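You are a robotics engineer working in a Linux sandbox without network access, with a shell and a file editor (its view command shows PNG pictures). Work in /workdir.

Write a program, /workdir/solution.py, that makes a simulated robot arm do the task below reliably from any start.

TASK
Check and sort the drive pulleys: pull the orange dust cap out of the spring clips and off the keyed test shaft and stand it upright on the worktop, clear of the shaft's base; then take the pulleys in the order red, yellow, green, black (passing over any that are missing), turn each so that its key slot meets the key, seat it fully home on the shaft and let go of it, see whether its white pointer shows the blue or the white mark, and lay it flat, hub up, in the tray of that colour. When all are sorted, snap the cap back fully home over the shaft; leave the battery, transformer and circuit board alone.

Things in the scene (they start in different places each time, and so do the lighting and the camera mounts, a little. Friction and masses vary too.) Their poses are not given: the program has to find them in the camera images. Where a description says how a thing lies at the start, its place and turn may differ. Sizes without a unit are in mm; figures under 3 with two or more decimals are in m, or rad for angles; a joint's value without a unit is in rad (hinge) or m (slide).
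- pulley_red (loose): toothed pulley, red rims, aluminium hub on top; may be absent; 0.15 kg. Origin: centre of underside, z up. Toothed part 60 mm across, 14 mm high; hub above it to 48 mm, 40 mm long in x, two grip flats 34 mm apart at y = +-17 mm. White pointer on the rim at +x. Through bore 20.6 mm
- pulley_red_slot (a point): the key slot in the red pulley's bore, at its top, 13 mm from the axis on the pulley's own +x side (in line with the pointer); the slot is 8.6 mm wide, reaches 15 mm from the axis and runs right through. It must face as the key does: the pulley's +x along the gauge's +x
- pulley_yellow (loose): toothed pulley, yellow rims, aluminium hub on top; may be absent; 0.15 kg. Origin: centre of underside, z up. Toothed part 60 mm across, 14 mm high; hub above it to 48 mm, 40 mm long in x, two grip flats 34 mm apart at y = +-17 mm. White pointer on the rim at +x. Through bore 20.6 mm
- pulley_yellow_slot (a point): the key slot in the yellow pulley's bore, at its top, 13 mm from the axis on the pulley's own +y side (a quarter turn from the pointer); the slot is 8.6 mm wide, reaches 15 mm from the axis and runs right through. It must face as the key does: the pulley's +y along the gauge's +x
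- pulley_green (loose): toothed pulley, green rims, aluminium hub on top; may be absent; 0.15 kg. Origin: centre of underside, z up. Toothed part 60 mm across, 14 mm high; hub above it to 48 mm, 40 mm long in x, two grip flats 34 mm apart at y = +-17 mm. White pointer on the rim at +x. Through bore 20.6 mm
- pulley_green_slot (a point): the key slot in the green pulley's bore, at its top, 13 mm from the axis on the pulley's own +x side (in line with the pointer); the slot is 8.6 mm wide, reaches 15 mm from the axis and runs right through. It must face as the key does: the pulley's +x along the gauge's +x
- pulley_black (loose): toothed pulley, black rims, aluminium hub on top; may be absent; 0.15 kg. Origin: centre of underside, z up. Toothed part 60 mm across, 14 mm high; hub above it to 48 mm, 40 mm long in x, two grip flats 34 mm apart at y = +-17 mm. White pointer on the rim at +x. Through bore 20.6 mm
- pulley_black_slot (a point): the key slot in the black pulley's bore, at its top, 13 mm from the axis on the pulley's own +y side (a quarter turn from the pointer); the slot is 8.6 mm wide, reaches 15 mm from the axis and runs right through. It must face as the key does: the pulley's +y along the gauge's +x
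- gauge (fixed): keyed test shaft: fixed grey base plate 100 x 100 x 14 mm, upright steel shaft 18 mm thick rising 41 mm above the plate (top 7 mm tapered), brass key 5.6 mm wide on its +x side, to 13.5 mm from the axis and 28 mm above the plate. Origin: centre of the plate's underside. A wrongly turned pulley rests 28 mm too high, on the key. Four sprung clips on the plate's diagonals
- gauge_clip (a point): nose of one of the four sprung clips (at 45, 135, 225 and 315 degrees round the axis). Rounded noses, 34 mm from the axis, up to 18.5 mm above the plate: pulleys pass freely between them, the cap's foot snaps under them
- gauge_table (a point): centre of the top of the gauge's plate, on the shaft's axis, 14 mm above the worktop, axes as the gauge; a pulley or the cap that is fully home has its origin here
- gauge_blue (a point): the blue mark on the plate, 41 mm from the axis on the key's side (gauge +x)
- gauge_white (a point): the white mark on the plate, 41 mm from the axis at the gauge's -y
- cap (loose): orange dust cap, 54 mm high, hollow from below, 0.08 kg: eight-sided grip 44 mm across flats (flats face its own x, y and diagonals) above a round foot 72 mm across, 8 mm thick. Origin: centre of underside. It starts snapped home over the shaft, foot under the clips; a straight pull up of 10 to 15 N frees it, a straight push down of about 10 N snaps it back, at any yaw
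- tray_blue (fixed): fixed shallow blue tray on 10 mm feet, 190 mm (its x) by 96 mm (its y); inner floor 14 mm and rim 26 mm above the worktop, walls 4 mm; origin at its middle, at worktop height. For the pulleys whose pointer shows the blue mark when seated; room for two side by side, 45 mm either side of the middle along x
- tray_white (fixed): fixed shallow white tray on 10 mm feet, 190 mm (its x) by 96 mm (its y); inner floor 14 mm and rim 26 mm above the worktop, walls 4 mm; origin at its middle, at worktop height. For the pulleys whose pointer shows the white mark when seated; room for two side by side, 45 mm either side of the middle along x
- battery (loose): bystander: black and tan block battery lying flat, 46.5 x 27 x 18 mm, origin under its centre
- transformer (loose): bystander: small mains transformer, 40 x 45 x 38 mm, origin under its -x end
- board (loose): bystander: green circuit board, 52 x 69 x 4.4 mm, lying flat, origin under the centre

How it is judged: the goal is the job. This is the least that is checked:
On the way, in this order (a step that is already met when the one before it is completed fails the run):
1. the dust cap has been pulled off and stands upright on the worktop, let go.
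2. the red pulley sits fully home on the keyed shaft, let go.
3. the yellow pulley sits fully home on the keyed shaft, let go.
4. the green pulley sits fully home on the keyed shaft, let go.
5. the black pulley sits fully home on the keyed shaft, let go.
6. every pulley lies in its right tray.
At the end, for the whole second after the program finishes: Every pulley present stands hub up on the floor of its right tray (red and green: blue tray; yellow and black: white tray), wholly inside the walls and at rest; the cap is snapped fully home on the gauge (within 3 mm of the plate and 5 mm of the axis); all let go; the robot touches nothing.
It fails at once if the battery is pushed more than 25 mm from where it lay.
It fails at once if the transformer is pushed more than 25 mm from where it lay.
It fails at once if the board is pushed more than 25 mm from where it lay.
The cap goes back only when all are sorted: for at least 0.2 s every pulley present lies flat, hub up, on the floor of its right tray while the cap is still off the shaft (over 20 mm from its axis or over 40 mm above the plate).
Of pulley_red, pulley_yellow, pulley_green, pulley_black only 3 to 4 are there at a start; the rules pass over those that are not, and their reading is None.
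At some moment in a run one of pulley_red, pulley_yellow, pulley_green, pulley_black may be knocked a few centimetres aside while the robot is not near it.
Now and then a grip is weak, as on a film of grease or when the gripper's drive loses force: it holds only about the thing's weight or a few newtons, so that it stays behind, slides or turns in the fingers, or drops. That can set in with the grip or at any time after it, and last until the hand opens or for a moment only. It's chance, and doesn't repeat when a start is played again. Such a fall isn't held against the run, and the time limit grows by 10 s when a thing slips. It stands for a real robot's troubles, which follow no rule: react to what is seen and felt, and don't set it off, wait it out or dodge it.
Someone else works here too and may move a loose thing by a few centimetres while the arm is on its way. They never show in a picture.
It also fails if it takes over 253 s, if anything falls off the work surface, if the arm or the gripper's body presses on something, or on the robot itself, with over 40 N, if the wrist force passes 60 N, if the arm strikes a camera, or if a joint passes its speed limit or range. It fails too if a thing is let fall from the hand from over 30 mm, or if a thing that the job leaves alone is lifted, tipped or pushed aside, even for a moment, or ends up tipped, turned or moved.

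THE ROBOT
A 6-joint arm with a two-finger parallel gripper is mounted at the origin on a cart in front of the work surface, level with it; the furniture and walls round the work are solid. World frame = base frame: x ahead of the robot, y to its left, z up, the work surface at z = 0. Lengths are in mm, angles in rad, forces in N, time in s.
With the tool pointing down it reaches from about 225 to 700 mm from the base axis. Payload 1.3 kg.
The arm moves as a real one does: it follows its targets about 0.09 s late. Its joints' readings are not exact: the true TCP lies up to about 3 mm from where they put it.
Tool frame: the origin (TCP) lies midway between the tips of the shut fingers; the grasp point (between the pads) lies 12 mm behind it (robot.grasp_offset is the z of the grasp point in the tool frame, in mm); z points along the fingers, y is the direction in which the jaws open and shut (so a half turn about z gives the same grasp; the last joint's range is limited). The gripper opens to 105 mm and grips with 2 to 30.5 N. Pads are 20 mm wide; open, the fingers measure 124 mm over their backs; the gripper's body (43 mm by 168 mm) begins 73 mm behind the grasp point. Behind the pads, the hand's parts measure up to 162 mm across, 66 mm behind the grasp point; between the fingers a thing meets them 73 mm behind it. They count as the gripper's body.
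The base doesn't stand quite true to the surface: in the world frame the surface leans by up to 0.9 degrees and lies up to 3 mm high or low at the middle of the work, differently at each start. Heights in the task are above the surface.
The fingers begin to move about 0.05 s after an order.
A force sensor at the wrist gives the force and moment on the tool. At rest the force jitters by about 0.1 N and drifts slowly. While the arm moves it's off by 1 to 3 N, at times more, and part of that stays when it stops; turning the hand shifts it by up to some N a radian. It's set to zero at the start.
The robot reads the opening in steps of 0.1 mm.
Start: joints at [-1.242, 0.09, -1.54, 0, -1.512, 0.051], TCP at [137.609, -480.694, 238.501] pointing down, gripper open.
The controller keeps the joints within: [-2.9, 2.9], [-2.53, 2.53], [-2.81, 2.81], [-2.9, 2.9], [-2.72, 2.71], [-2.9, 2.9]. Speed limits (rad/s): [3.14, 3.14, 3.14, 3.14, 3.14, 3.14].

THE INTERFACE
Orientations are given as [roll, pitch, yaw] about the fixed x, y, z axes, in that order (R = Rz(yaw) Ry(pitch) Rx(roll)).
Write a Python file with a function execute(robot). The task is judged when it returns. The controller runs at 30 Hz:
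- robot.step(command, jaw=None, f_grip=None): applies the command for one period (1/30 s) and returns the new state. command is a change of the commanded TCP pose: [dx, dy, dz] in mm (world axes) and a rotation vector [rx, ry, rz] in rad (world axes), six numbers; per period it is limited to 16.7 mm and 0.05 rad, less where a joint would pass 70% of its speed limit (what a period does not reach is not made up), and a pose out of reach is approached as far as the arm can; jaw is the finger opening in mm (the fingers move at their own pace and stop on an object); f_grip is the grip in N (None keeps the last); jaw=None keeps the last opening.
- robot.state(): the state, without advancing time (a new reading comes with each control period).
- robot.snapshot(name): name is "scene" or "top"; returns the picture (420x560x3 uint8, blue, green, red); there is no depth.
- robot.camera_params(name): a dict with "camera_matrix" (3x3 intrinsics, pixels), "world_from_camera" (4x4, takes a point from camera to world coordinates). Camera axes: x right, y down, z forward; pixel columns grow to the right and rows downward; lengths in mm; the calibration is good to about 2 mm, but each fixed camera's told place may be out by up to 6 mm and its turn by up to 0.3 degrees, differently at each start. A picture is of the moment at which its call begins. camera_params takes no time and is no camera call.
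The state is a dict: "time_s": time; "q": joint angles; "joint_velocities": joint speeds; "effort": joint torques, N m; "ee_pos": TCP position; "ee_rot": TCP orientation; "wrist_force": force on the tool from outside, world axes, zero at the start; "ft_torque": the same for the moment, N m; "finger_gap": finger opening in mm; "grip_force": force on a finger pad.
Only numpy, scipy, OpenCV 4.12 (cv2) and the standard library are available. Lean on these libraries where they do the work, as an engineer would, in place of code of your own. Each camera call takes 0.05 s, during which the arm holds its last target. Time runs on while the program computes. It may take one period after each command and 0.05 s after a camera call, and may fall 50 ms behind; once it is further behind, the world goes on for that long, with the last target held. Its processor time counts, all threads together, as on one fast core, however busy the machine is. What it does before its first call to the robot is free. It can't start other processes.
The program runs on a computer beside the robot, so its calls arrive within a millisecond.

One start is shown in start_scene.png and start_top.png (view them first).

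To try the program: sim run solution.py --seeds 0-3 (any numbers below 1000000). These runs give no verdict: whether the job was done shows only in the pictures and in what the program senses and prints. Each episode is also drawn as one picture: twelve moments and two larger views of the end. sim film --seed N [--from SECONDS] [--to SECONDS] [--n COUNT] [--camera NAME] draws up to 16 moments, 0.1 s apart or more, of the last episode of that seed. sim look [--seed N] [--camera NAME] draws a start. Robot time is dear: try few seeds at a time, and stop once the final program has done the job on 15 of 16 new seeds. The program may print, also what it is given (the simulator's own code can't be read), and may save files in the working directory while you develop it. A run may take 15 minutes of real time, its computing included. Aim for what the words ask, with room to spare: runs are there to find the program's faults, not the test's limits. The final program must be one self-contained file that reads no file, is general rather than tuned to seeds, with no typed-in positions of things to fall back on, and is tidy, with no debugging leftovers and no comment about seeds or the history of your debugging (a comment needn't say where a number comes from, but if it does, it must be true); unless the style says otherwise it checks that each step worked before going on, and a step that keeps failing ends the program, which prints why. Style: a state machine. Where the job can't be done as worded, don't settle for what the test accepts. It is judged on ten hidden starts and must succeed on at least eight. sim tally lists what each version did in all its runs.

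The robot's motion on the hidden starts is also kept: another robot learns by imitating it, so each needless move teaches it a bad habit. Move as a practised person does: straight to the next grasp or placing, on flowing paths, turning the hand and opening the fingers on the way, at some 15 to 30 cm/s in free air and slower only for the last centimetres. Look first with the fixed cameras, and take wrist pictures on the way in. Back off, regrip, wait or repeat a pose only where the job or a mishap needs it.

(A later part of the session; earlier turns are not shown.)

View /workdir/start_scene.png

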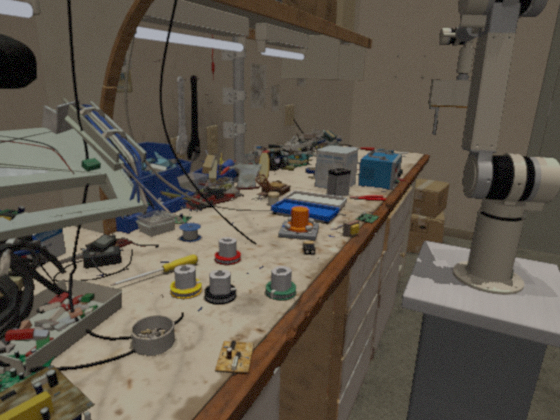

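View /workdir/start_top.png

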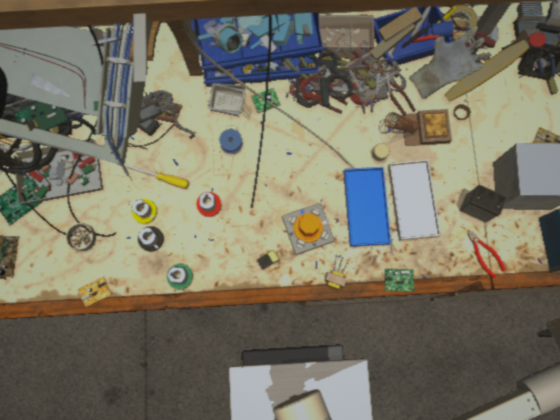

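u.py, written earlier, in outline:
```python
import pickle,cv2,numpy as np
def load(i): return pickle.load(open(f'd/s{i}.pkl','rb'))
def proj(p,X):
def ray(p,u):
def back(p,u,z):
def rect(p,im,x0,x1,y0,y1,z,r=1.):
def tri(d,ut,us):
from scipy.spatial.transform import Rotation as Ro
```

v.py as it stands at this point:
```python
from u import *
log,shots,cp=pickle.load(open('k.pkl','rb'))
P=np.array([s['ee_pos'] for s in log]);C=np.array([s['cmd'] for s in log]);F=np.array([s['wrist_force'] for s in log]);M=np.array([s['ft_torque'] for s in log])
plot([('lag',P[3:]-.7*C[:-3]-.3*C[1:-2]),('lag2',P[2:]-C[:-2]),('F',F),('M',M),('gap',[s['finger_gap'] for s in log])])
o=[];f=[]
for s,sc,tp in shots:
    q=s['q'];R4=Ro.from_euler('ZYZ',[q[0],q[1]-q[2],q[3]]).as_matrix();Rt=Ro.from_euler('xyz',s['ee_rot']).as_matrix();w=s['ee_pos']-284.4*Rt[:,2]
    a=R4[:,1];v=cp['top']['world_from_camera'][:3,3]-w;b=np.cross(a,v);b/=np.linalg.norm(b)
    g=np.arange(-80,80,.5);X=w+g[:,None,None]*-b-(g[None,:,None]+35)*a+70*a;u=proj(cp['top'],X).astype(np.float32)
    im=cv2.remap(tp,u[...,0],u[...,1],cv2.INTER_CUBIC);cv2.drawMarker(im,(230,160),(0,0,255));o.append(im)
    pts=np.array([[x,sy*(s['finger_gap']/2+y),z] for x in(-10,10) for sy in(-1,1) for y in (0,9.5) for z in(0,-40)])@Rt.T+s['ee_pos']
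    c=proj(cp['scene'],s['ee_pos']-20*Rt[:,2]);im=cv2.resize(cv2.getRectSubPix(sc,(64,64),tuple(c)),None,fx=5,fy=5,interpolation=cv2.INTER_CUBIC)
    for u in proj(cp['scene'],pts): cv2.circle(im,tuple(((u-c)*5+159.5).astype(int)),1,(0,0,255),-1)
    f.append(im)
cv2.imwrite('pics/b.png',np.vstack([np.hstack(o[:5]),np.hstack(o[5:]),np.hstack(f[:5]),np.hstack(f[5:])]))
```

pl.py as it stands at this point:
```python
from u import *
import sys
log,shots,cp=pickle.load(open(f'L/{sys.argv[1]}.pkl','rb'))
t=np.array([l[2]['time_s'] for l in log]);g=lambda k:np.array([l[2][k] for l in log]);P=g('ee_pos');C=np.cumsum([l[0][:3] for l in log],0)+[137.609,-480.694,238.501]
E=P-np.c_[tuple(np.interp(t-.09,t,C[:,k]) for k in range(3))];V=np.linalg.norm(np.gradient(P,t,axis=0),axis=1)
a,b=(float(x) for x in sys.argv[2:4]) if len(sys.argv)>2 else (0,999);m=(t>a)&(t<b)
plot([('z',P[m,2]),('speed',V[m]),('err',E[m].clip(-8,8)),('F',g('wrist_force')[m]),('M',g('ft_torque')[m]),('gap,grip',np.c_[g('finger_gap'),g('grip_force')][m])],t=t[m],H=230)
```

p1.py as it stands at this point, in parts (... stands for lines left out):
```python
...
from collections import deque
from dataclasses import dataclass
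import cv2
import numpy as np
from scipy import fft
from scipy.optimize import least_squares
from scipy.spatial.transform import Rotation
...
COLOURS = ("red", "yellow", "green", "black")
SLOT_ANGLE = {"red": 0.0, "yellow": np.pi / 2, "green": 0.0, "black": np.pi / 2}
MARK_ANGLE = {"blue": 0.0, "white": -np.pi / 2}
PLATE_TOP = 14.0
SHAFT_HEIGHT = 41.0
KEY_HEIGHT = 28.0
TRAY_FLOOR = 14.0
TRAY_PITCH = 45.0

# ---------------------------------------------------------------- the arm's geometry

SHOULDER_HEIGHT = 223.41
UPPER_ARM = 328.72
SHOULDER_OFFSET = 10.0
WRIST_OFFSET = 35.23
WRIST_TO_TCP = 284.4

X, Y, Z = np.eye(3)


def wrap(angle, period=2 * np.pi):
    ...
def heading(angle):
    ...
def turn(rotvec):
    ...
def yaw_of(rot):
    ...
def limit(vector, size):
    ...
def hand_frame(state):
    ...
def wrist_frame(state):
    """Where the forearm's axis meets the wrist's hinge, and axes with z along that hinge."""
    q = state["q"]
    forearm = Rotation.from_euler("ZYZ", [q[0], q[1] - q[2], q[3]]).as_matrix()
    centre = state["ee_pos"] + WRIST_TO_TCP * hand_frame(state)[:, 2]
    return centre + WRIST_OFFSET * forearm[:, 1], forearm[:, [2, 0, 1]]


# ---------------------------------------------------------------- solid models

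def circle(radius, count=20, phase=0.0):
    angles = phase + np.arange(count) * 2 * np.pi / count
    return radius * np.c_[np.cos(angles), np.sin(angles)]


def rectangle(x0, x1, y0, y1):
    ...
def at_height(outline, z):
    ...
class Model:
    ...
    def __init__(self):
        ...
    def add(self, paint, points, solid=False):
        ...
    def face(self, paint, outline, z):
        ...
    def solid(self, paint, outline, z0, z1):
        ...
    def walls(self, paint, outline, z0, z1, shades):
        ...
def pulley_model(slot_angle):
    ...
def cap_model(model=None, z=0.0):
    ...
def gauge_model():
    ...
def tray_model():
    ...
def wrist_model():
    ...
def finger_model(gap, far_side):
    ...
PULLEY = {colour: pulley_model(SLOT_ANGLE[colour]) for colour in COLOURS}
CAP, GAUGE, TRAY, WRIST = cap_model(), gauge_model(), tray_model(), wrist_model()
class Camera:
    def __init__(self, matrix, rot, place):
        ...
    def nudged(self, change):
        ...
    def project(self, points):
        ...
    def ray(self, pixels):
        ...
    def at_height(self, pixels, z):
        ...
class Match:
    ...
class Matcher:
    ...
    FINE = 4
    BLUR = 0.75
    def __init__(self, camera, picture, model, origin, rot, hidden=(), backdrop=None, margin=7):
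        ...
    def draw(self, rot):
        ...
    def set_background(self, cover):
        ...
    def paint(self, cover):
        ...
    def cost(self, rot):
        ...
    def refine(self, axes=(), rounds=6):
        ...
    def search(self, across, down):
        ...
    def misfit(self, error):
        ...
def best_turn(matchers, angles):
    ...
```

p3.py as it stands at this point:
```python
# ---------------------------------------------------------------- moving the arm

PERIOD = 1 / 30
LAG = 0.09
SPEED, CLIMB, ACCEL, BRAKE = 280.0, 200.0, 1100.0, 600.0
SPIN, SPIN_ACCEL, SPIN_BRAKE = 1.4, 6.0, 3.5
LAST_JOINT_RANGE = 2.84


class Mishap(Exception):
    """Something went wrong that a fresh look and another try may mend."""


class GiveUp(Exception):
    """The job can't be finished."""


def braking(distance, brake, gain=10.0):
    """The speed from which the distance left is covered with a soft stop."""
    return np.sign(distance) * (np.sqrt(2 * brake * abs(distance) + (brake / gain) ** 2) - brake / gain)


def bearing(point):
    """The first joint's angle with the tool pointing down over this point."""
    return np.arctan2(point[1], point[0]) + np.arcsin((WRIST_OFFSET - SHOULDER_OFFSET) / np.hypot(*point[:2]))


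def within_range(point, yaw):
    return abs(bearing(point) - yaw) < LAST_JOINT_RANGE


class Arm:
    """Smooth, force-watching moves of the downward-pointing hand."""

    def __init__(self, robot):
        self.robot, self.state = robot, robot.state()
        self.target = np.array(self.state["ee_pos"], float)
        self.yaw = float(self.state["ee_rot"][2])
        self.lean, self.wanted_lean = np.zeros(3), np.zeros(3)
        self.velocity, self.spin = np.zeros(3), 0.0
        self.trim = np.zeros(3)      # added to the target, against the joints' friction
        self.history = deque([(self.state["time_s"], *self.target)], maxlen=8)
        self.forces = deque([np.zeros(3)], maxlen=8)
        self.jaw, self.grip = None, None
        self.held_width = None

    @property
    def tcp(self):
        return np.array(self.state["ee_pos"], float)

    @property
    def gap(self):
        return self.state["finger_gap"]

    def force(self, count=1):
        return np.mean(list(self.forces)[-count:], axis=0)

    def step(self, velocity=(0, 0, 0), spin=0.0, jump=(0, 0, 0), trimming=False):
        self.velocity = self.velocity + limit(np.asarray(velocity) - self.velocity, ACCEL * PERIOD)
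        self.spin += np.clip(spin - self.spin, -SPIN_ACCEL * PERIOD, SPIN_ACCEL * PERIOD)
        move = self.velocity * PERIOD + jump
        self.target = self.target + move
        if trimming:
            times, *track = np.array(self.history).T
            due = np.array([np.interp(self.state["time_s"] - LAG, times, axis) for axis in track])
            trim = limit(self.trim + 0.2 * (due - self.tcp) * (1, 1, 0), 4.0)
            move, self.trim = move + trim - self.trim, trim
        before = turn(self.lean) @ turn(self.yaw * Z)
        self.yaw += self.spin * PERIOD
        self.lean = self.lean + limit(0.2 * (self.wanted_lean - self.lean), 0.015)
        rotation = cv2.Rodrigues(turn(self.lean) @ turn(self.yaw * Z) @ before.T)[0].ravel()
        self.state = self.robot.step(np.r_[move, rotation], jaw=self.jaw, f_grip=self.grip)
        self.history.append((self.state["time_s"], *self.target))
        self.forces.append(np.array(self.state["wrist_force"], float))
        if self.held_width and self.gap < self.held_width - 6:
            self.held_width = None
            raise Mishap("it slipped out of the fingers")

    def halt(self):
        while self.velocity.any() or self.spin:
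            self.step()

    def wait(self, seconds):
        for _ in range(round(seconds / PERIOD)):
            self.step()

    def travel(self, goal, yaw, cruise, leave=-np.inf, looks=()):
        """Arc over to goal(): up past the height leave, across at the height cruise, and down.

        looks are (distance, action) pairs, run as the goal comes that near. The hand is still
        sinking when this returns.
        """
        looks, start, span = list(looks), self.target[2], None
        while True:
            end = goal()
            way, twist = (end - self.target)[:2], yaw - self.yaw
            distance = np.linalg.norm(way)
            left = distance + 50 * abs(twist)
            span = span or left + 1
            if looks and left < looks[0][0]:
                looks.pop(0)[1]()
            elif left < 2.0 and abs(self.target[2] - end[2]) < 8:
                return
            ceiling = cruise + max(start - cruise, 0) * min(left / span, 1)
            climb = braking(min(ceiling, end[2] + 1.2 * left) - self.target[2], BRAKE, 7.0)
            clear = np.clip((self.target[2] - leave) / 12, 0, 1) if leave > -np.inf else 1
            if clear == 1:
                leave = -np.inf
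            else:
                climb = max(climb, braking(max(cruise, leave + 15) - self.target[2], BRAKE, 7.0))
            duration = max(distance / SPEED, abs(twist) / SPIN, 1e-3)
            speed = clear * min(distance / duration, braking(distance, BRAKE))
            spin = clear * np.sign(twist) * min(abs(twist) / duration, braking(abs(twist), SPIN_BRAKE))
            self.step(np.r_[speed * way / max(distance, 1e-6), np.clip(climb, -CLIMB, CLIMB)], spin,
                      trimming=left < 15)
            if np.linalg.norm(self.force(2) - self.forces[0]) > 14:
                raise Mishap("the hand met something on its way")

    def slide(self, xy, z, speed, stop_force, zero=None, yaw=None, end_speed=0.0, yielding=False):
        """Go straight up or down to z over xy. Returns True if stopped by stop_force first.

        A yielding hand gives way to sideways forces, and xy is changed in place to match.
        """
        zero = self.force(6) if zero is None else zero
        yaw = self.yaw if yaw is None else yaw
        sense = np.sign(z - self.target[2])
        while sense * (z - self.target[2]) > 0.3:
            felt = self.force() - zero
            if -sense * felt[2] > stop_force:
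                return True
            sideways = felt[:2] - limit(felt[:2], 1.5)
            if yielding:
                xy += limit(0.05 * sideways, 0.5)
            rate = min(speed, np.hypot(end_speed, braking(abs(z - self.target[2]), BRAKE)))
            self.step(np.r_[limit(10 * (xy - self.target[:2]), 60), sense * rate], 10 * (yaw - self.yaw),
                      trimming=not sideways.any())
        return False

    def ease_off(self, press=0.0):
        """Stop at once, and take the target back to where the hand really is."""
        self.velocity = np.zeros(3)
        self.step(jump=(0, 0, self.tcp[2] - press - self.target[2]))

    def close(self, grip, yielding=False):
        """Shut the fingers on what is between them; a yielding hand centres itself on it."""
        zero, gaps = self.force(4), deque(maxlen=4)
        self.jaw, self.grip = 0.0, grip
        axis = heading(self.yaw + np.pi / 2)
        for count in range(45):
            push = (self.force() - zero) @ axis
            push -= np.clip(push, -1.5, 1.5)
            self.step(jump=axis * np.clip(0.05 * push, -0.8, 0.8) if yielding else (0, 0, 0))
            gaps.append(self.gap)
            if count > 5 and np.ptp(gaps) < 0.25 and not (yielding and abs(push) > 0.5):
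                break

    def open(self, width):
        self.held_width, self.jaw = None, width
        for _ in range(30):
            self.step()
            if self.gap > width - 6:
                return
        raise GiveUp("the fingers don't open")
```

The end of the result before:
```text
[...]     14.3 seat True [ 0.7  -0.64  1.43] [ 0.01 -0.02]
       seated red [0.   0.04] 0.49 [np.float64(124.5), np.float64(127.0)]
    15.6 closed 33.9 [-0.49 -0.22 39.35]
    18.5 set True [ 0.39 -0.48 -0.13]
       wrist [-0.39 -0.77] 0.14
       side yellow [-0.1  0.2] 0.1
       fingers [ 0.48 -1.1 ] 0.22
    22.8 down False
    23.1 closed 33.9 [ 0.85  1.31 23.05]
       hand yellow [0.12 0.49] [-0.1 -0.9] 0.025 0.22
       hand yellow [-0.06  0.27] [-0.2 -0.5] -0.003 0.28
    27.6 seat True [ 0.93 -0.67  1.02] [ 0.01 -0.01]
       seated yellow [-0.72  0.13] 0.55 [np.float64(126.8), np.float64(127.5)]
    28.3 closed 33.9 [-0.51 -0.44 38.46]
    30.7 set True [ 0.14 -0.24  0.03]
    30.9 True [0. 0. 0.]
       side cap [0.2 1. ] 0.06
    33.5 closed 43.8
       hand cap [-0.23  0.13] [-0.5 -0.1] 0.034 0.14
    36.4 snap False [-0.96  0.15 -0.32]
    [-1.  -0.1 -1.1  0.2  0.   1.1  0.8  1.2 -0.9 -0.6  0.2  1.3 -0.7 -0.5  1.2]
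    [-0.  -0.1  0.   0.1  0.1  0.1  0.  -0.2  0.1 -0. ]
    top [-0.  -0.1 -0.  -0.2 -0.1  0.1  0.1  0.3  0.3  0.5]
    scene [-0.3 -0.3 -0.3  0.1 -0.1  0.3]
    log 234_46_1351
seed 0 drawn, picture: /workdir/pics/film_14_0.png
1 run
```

```bash
cd /workdir; python3 pl.py 234_46_1351 0 19; cp pics/a.png pics/b.png; python3 pl.py 234_46_1351 32 38; cat > sh.py <<'E'
from u import *
import sys
log,shots,cp=pickle.load(open(f'L/{sys.argv[1]}.pkl','rb'));o=[]
a,b=(float(x) for x in sys.argv[2:4]) if len(sys.argv)>2 else (0.5,999)
for n,s,im in shots:
    if a<s['time_s']<b:
        u=proj(cp[n],s['ee_pos']);k=90 if n=='scene' else 180
        c=cv2.resize(cv2.getRectSubPix(im,(k,k),tuple(u)),(300,300),interpolation=cv2.INTER_CUBIC);cv2.putText(c,'%.1f'%s['time_s'],(3,15),0,.5,(255,255,255));o.append(c)
o=o[:30];o+=[o[0]*0]*(-len(o)%6)
cv2.imwrite('pics/c.png',np.vstack([np.hstack(o[i:i+6]) for i in range(0,len(o),6)]))
E
python3 sh.py 234_46_1351
```

View /workdir/pics/b.png

View /workdir/pics/a.png

View /workdir/pics/c.png

View /workdir/pics/film_14_0.png

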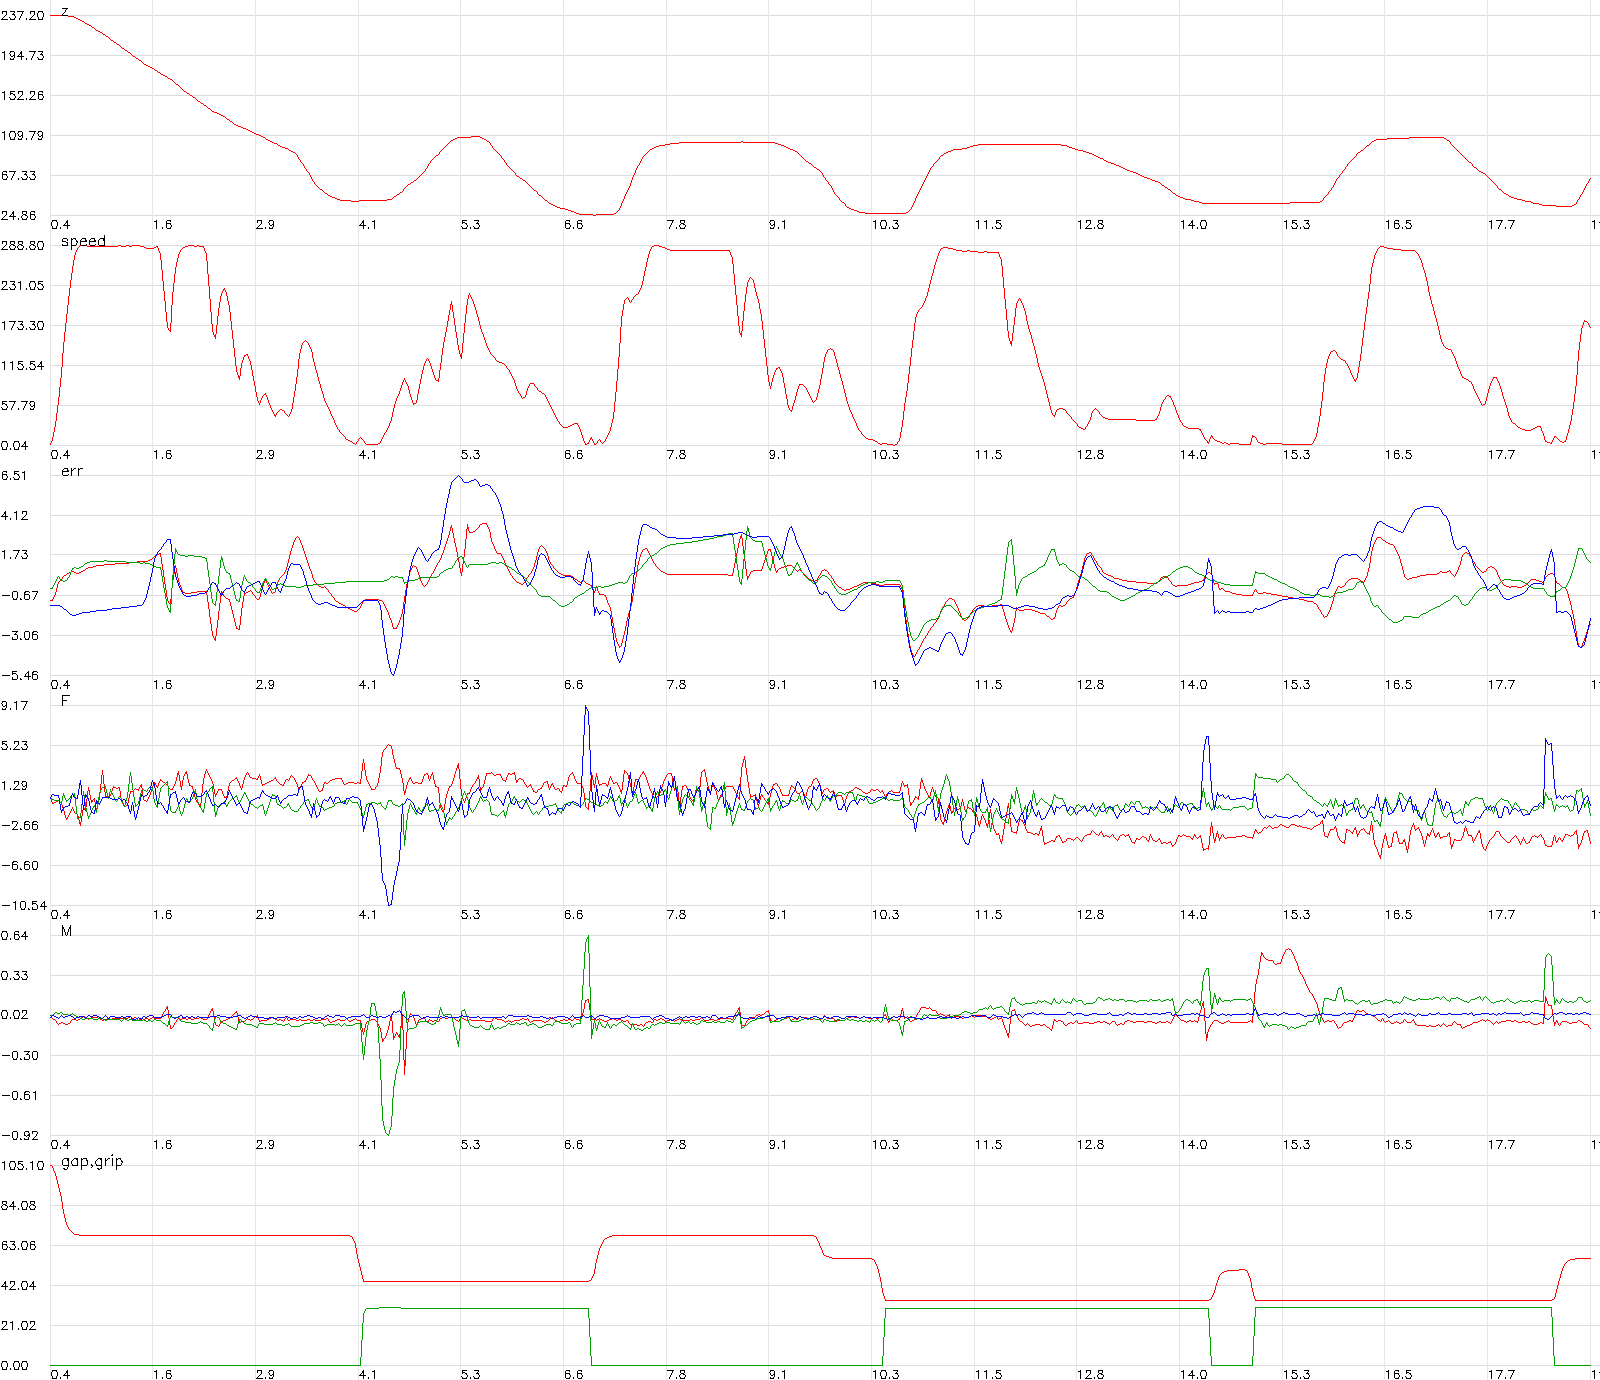

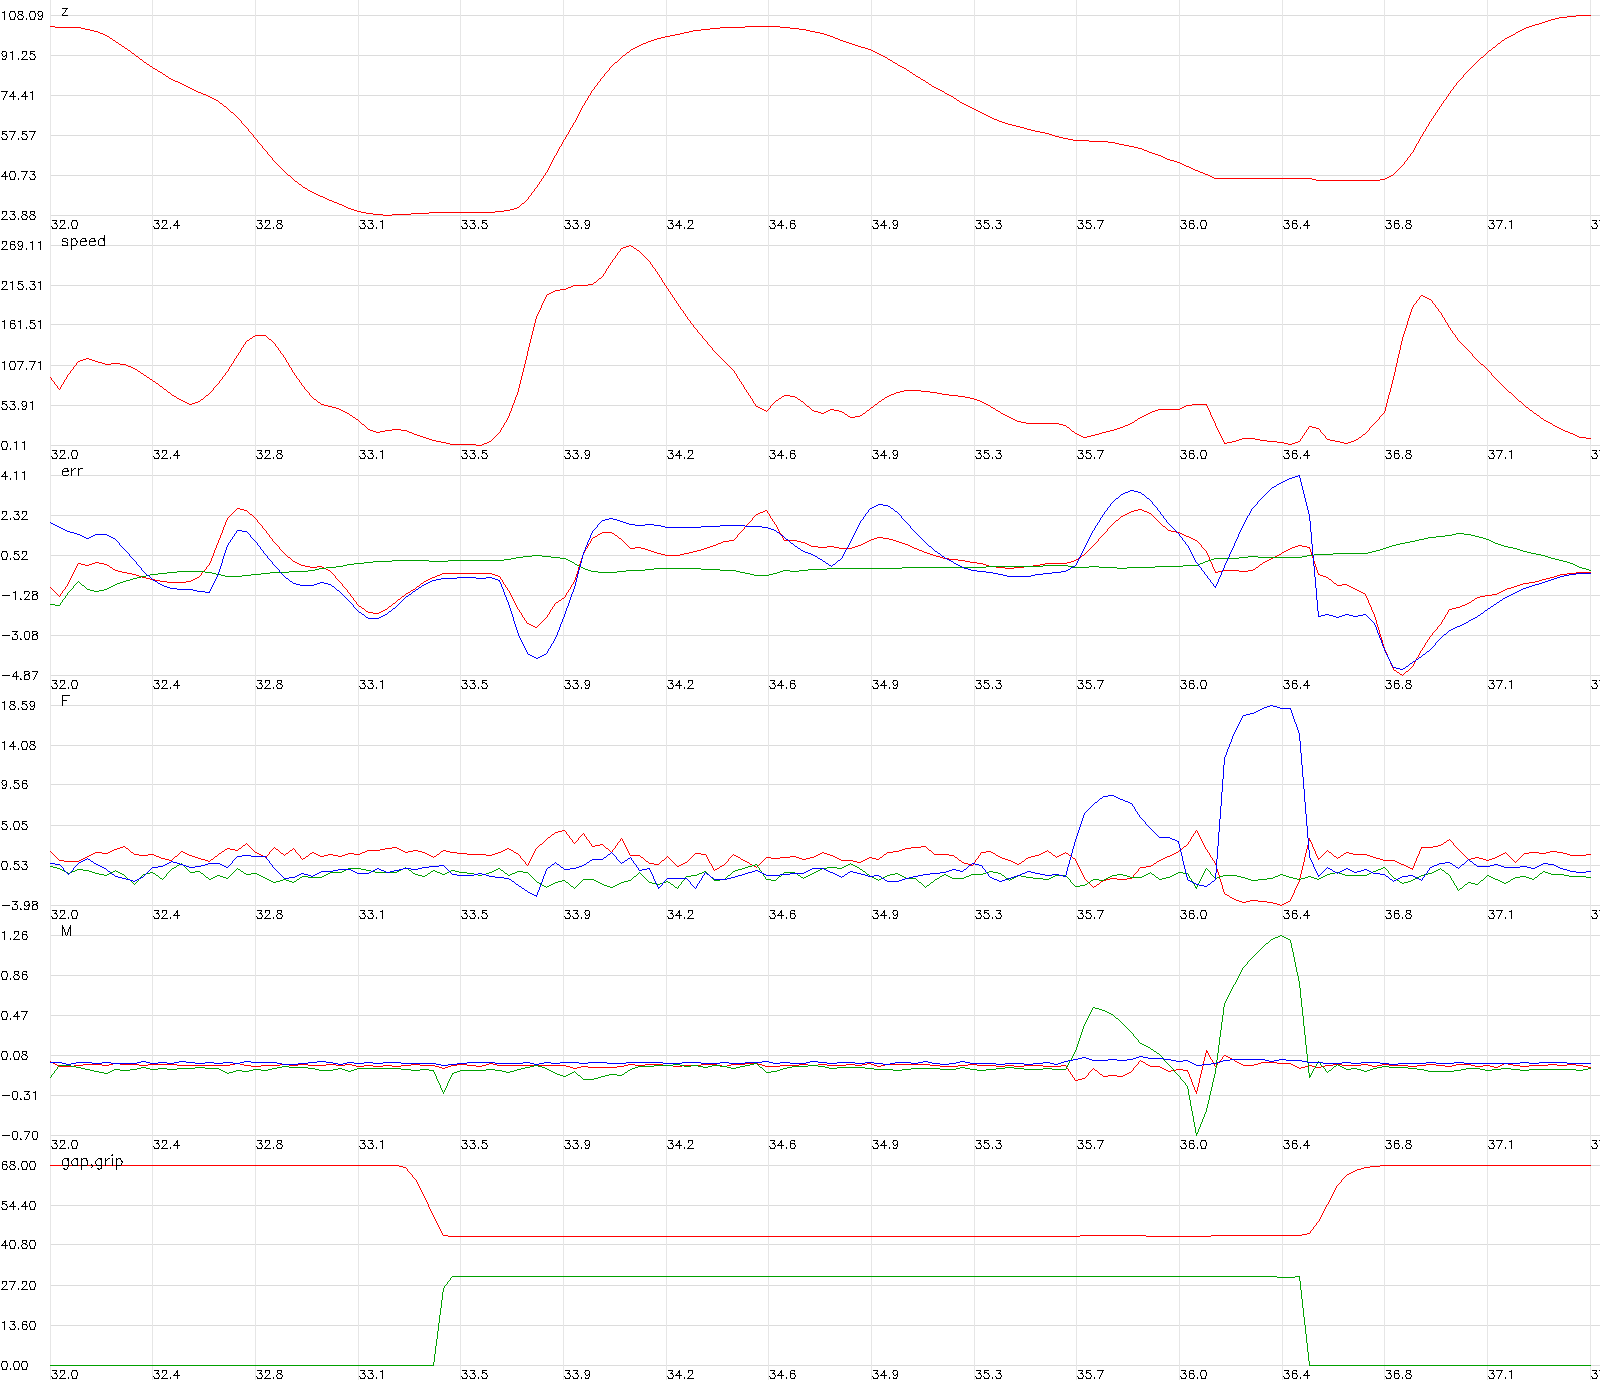

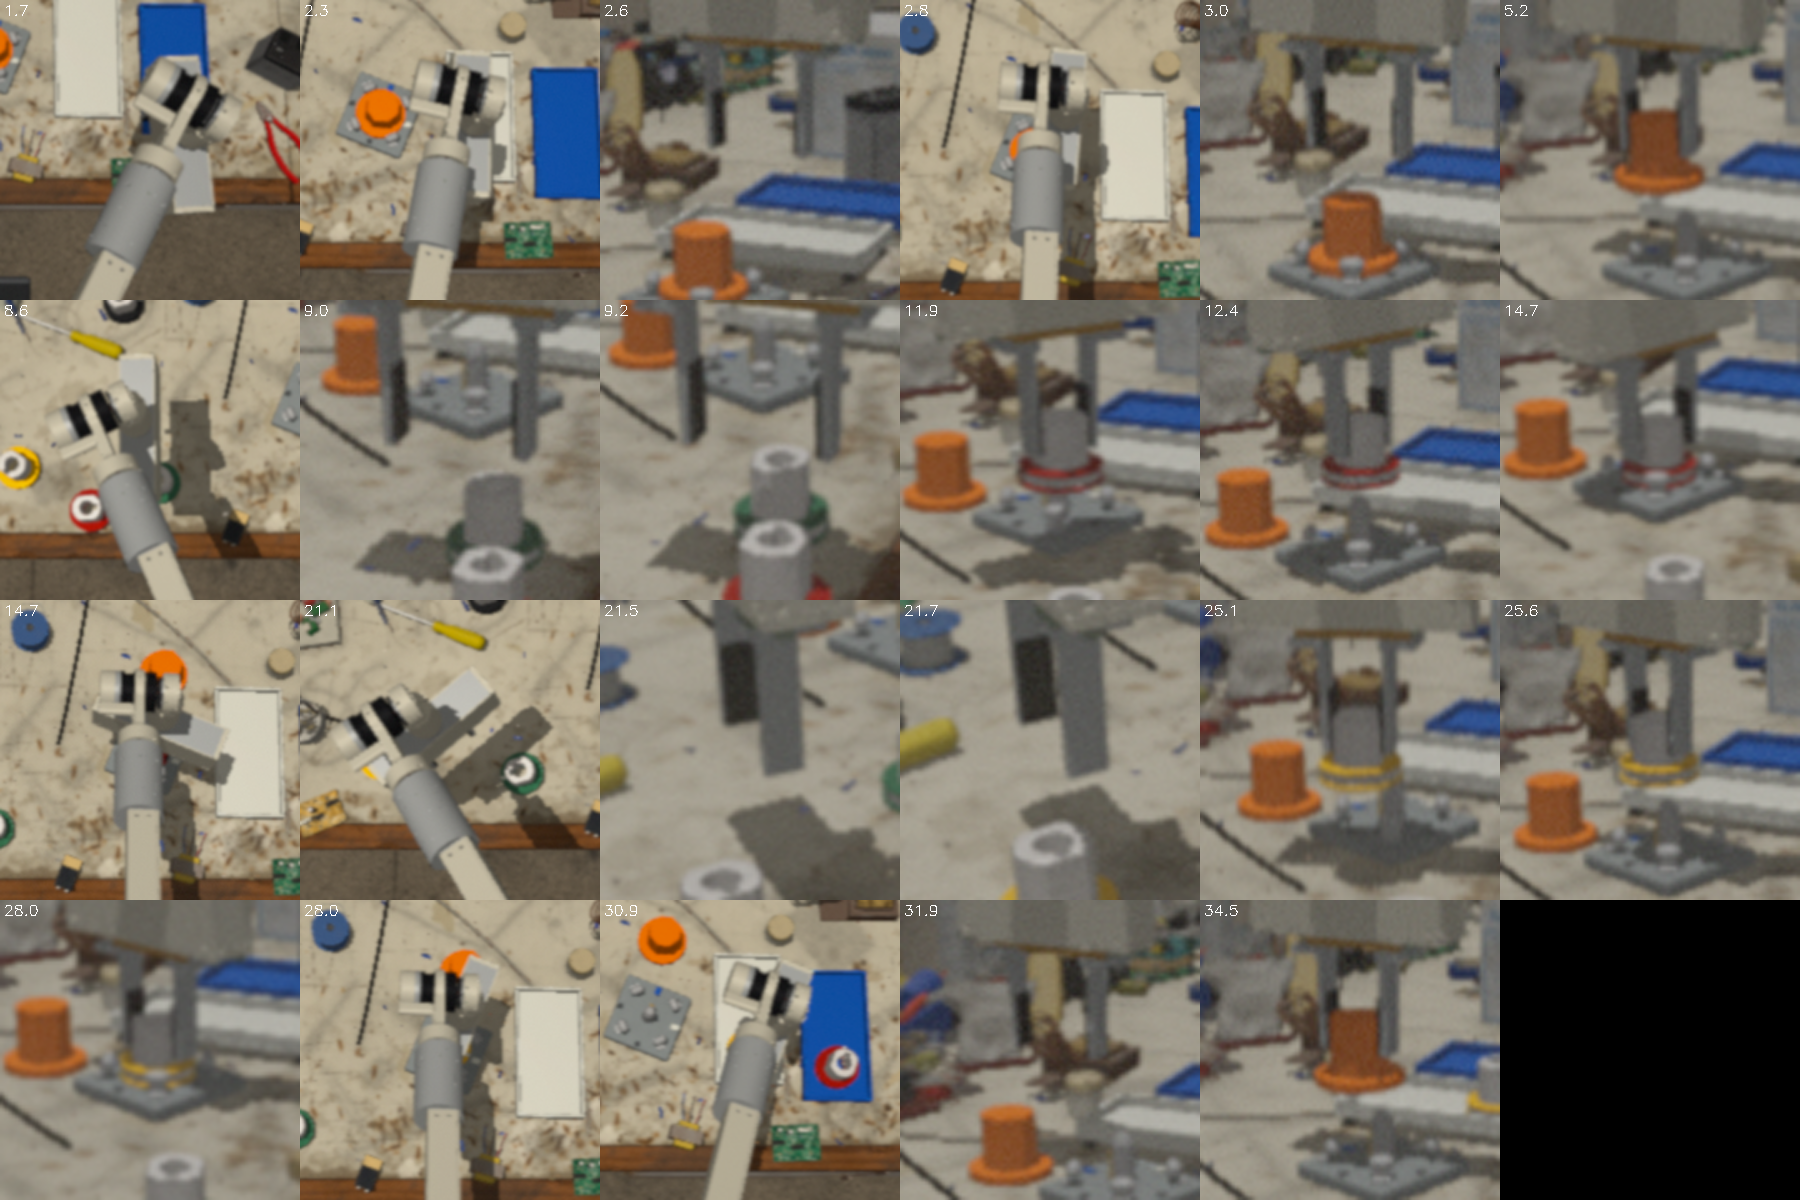

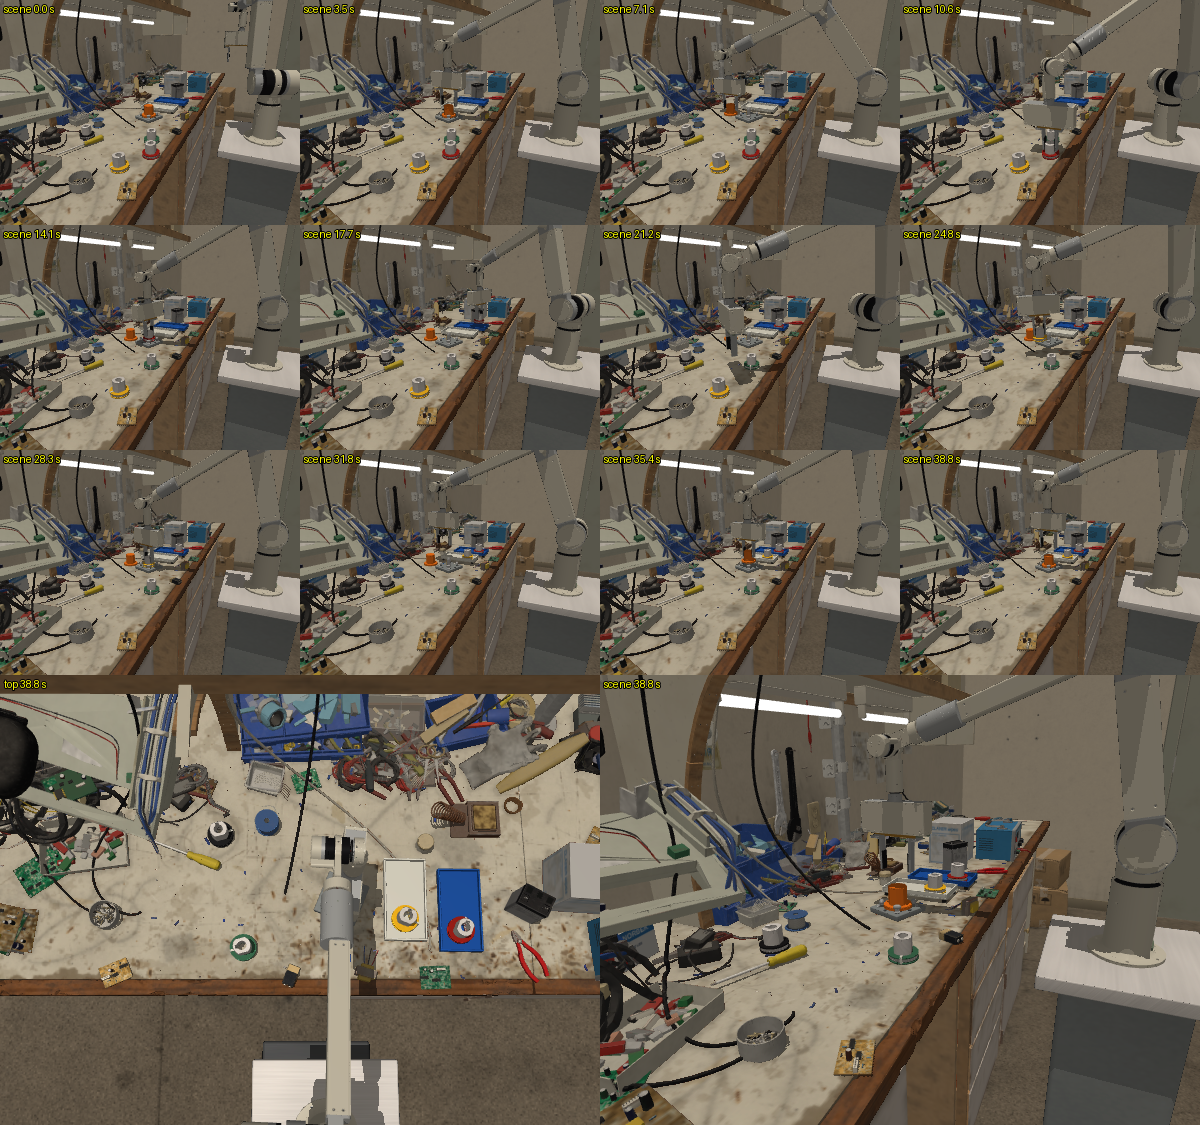

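```bash
cd /workdir; python3 - <<'E'
s=open('p1.py').read()
s=s.replace("UPPER_ARM = 328.72\n","UPPER_ARM = 328.72\nFOREARM = 470.52\n")
s=s.replace('''# ---------------------------------------------------------------- solid models
''','''def bearing(point):
    """The first joint's angle with the tool pointing down over this point."""
    return np.arctan2(point[1], point[0]) + np.arcsin((WRIST_OFFSET - SHOULDER_OFFSET) / np.hypot(*point[:2]))


def block(origin, rot, x, y, z):
    return origin + np.array([[a, b, c] for a in x for b in y for c in z]) @ rot.T


def arm_blocks(tcp, hand, gap):
    """Boxes that enclose the two fingers, the hand, its stem, the wrist and the forearm."""
    centre = tcp + WRIST_TO_TCP * hand[:, 2]
    out = heading(bearing(centre))
    hinge = np.cross(Z, out)
    reach, rise = centre @ out, centre[2] - SHOULDER_HEIGHT
    span = np.hypot(reach, rise)
    slope = np.arctan2(rise, reach) - np.arccos(min((span ** 2 + FOREARM ** 2 - UPPER_ARM ** 2)
                                                    / (2 * span * FOREARM), 1))
    forearm = np.cos(slope) * out + np.sin(slope) * Z
    wrist = (centre + WRIST_OFFSET * hinge, np.c_[forearm, np.cross(hinge, forearm), hinge])
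    return [block(tcp, hand, (-10.5, 10.5), (gap / 2, gap / 2 + 10), (-1, 80)),
            block(tcp, hand, (-10.5, 10.5), (-gap / 2 - 10, -gap / 2), (-1, 80)),
            block(tcp, hand, (-22, 22), (-85, 85), (76, 160)),
            block(tcp, hand, (-22, 22), (-22, 22), (160, 305)),
            block(*wrist, (-30, 23), (-23, 23), (-45, 46)),
            block(*wrist, (-FOREARM, 0), (-26, 26), (-26, 26))]


# ---------------------------------------------------------------- solid models
''')
open('p1.py','w').write(s)
E
cat > v.py <<'E'
from u import *
exec(open('p1.py').read())
log,shots,cp=pickle.load(open('L/234_46_1351.pkl','rb'));p=cp['top'];T=Camera(p['camera_matrix'],p['world_from_camera'][:3,:3],p['world_from_camera'][:3,3]+[-3,0,-4])
o=[]
for n,s,im in shots:
    if n=='top' and s['time_s']>2:
        im=cv2.resize(im,None,fx=2,fy=2)
        for b in arm_blocks(s['ee_pos'],hand_frame(s),s['finger_gap']): cv2.polylines(im,[cv2.convexHull((T.project(b)*2).astype(np.int32))],True,(0,0,255))
        o.append(cv2.getRectSubPix(im,(400,400),tuple(T.project(s['ee_pos'])*2)))
cv2.imwrite('pics/a.png',np.vstack([np.hstack(o[:3]),np.hstack(o[3:6])]))
def need(G,gy,yaw,pts,z=74):
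    u=T.project(pts)
    for r in range(0,260,10):
        for a in np.arange(24)*np.pi/12:
            h=[cv2.convexHull(T.project(b).astype(np.float32)) for b in arm_blocks(G+r*heading(a)+z*Z,turn(yaw*Z),56)]
            if all(cv2.pointPolygonTest(k,tuple(map(float,v)),True)<-1.5 for k in h for v in u): return r,round(np.degrees(a))
for G,gy in(((510,-40,0),-.39),((440,-15,0),.28),((430,12,0),-.15),((567,-48,0),-.3),((530,0,0),0.2)):
    G=np.array(G,float);R=turn(gy*Z)
    B=G+np.array([[22,6,28],[22,-6,28],[31,0,28],[41,0,14]])@R.T;W=G+np.array([[6,-22,28],[-6,-22,28],[0,-31,28],[0,-41,14]])@R.T;A=G+at_height(circle(30,8),28)
    print(G,gy,'blue',need(G,gy,gy,B),need(G,gy,gy,np.r_[B,W]),need(G,gy,gy,A),'white',need(G,gy,gy+1.57,W),need(G,gy,gy+1.57,np.r_[B,W]),need(G,gy,gy+1.57,A))
E
python3 v.py
```

View /workdir/pics/a.png

```text
[510. -40.   0.] -0.39 blue (60, 30) (60, 30) (70, 45) white (10, 30) (30, 60) (50, 75)
[440. -15.   0.] 0.28 blue (50, 45) (50, 45) (50, 60) white (30, 75) (60, 75) (70, 105)
[430.  12.   0.] -0.15 blue (60, 30) (60, 30) (60, 45) white (10, 45) (40, 45) (60, 60)
[567. -48.   0.] -0.3 blue (60, 30) (60, 30) (80, 45) white (10, 30) (30, 75) (60, 60)
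[530.   0.   0.] 0.2 blue (40, 45) (40, 45) (50, 60) white (30, 75) (50, 90) (70, 90)
```

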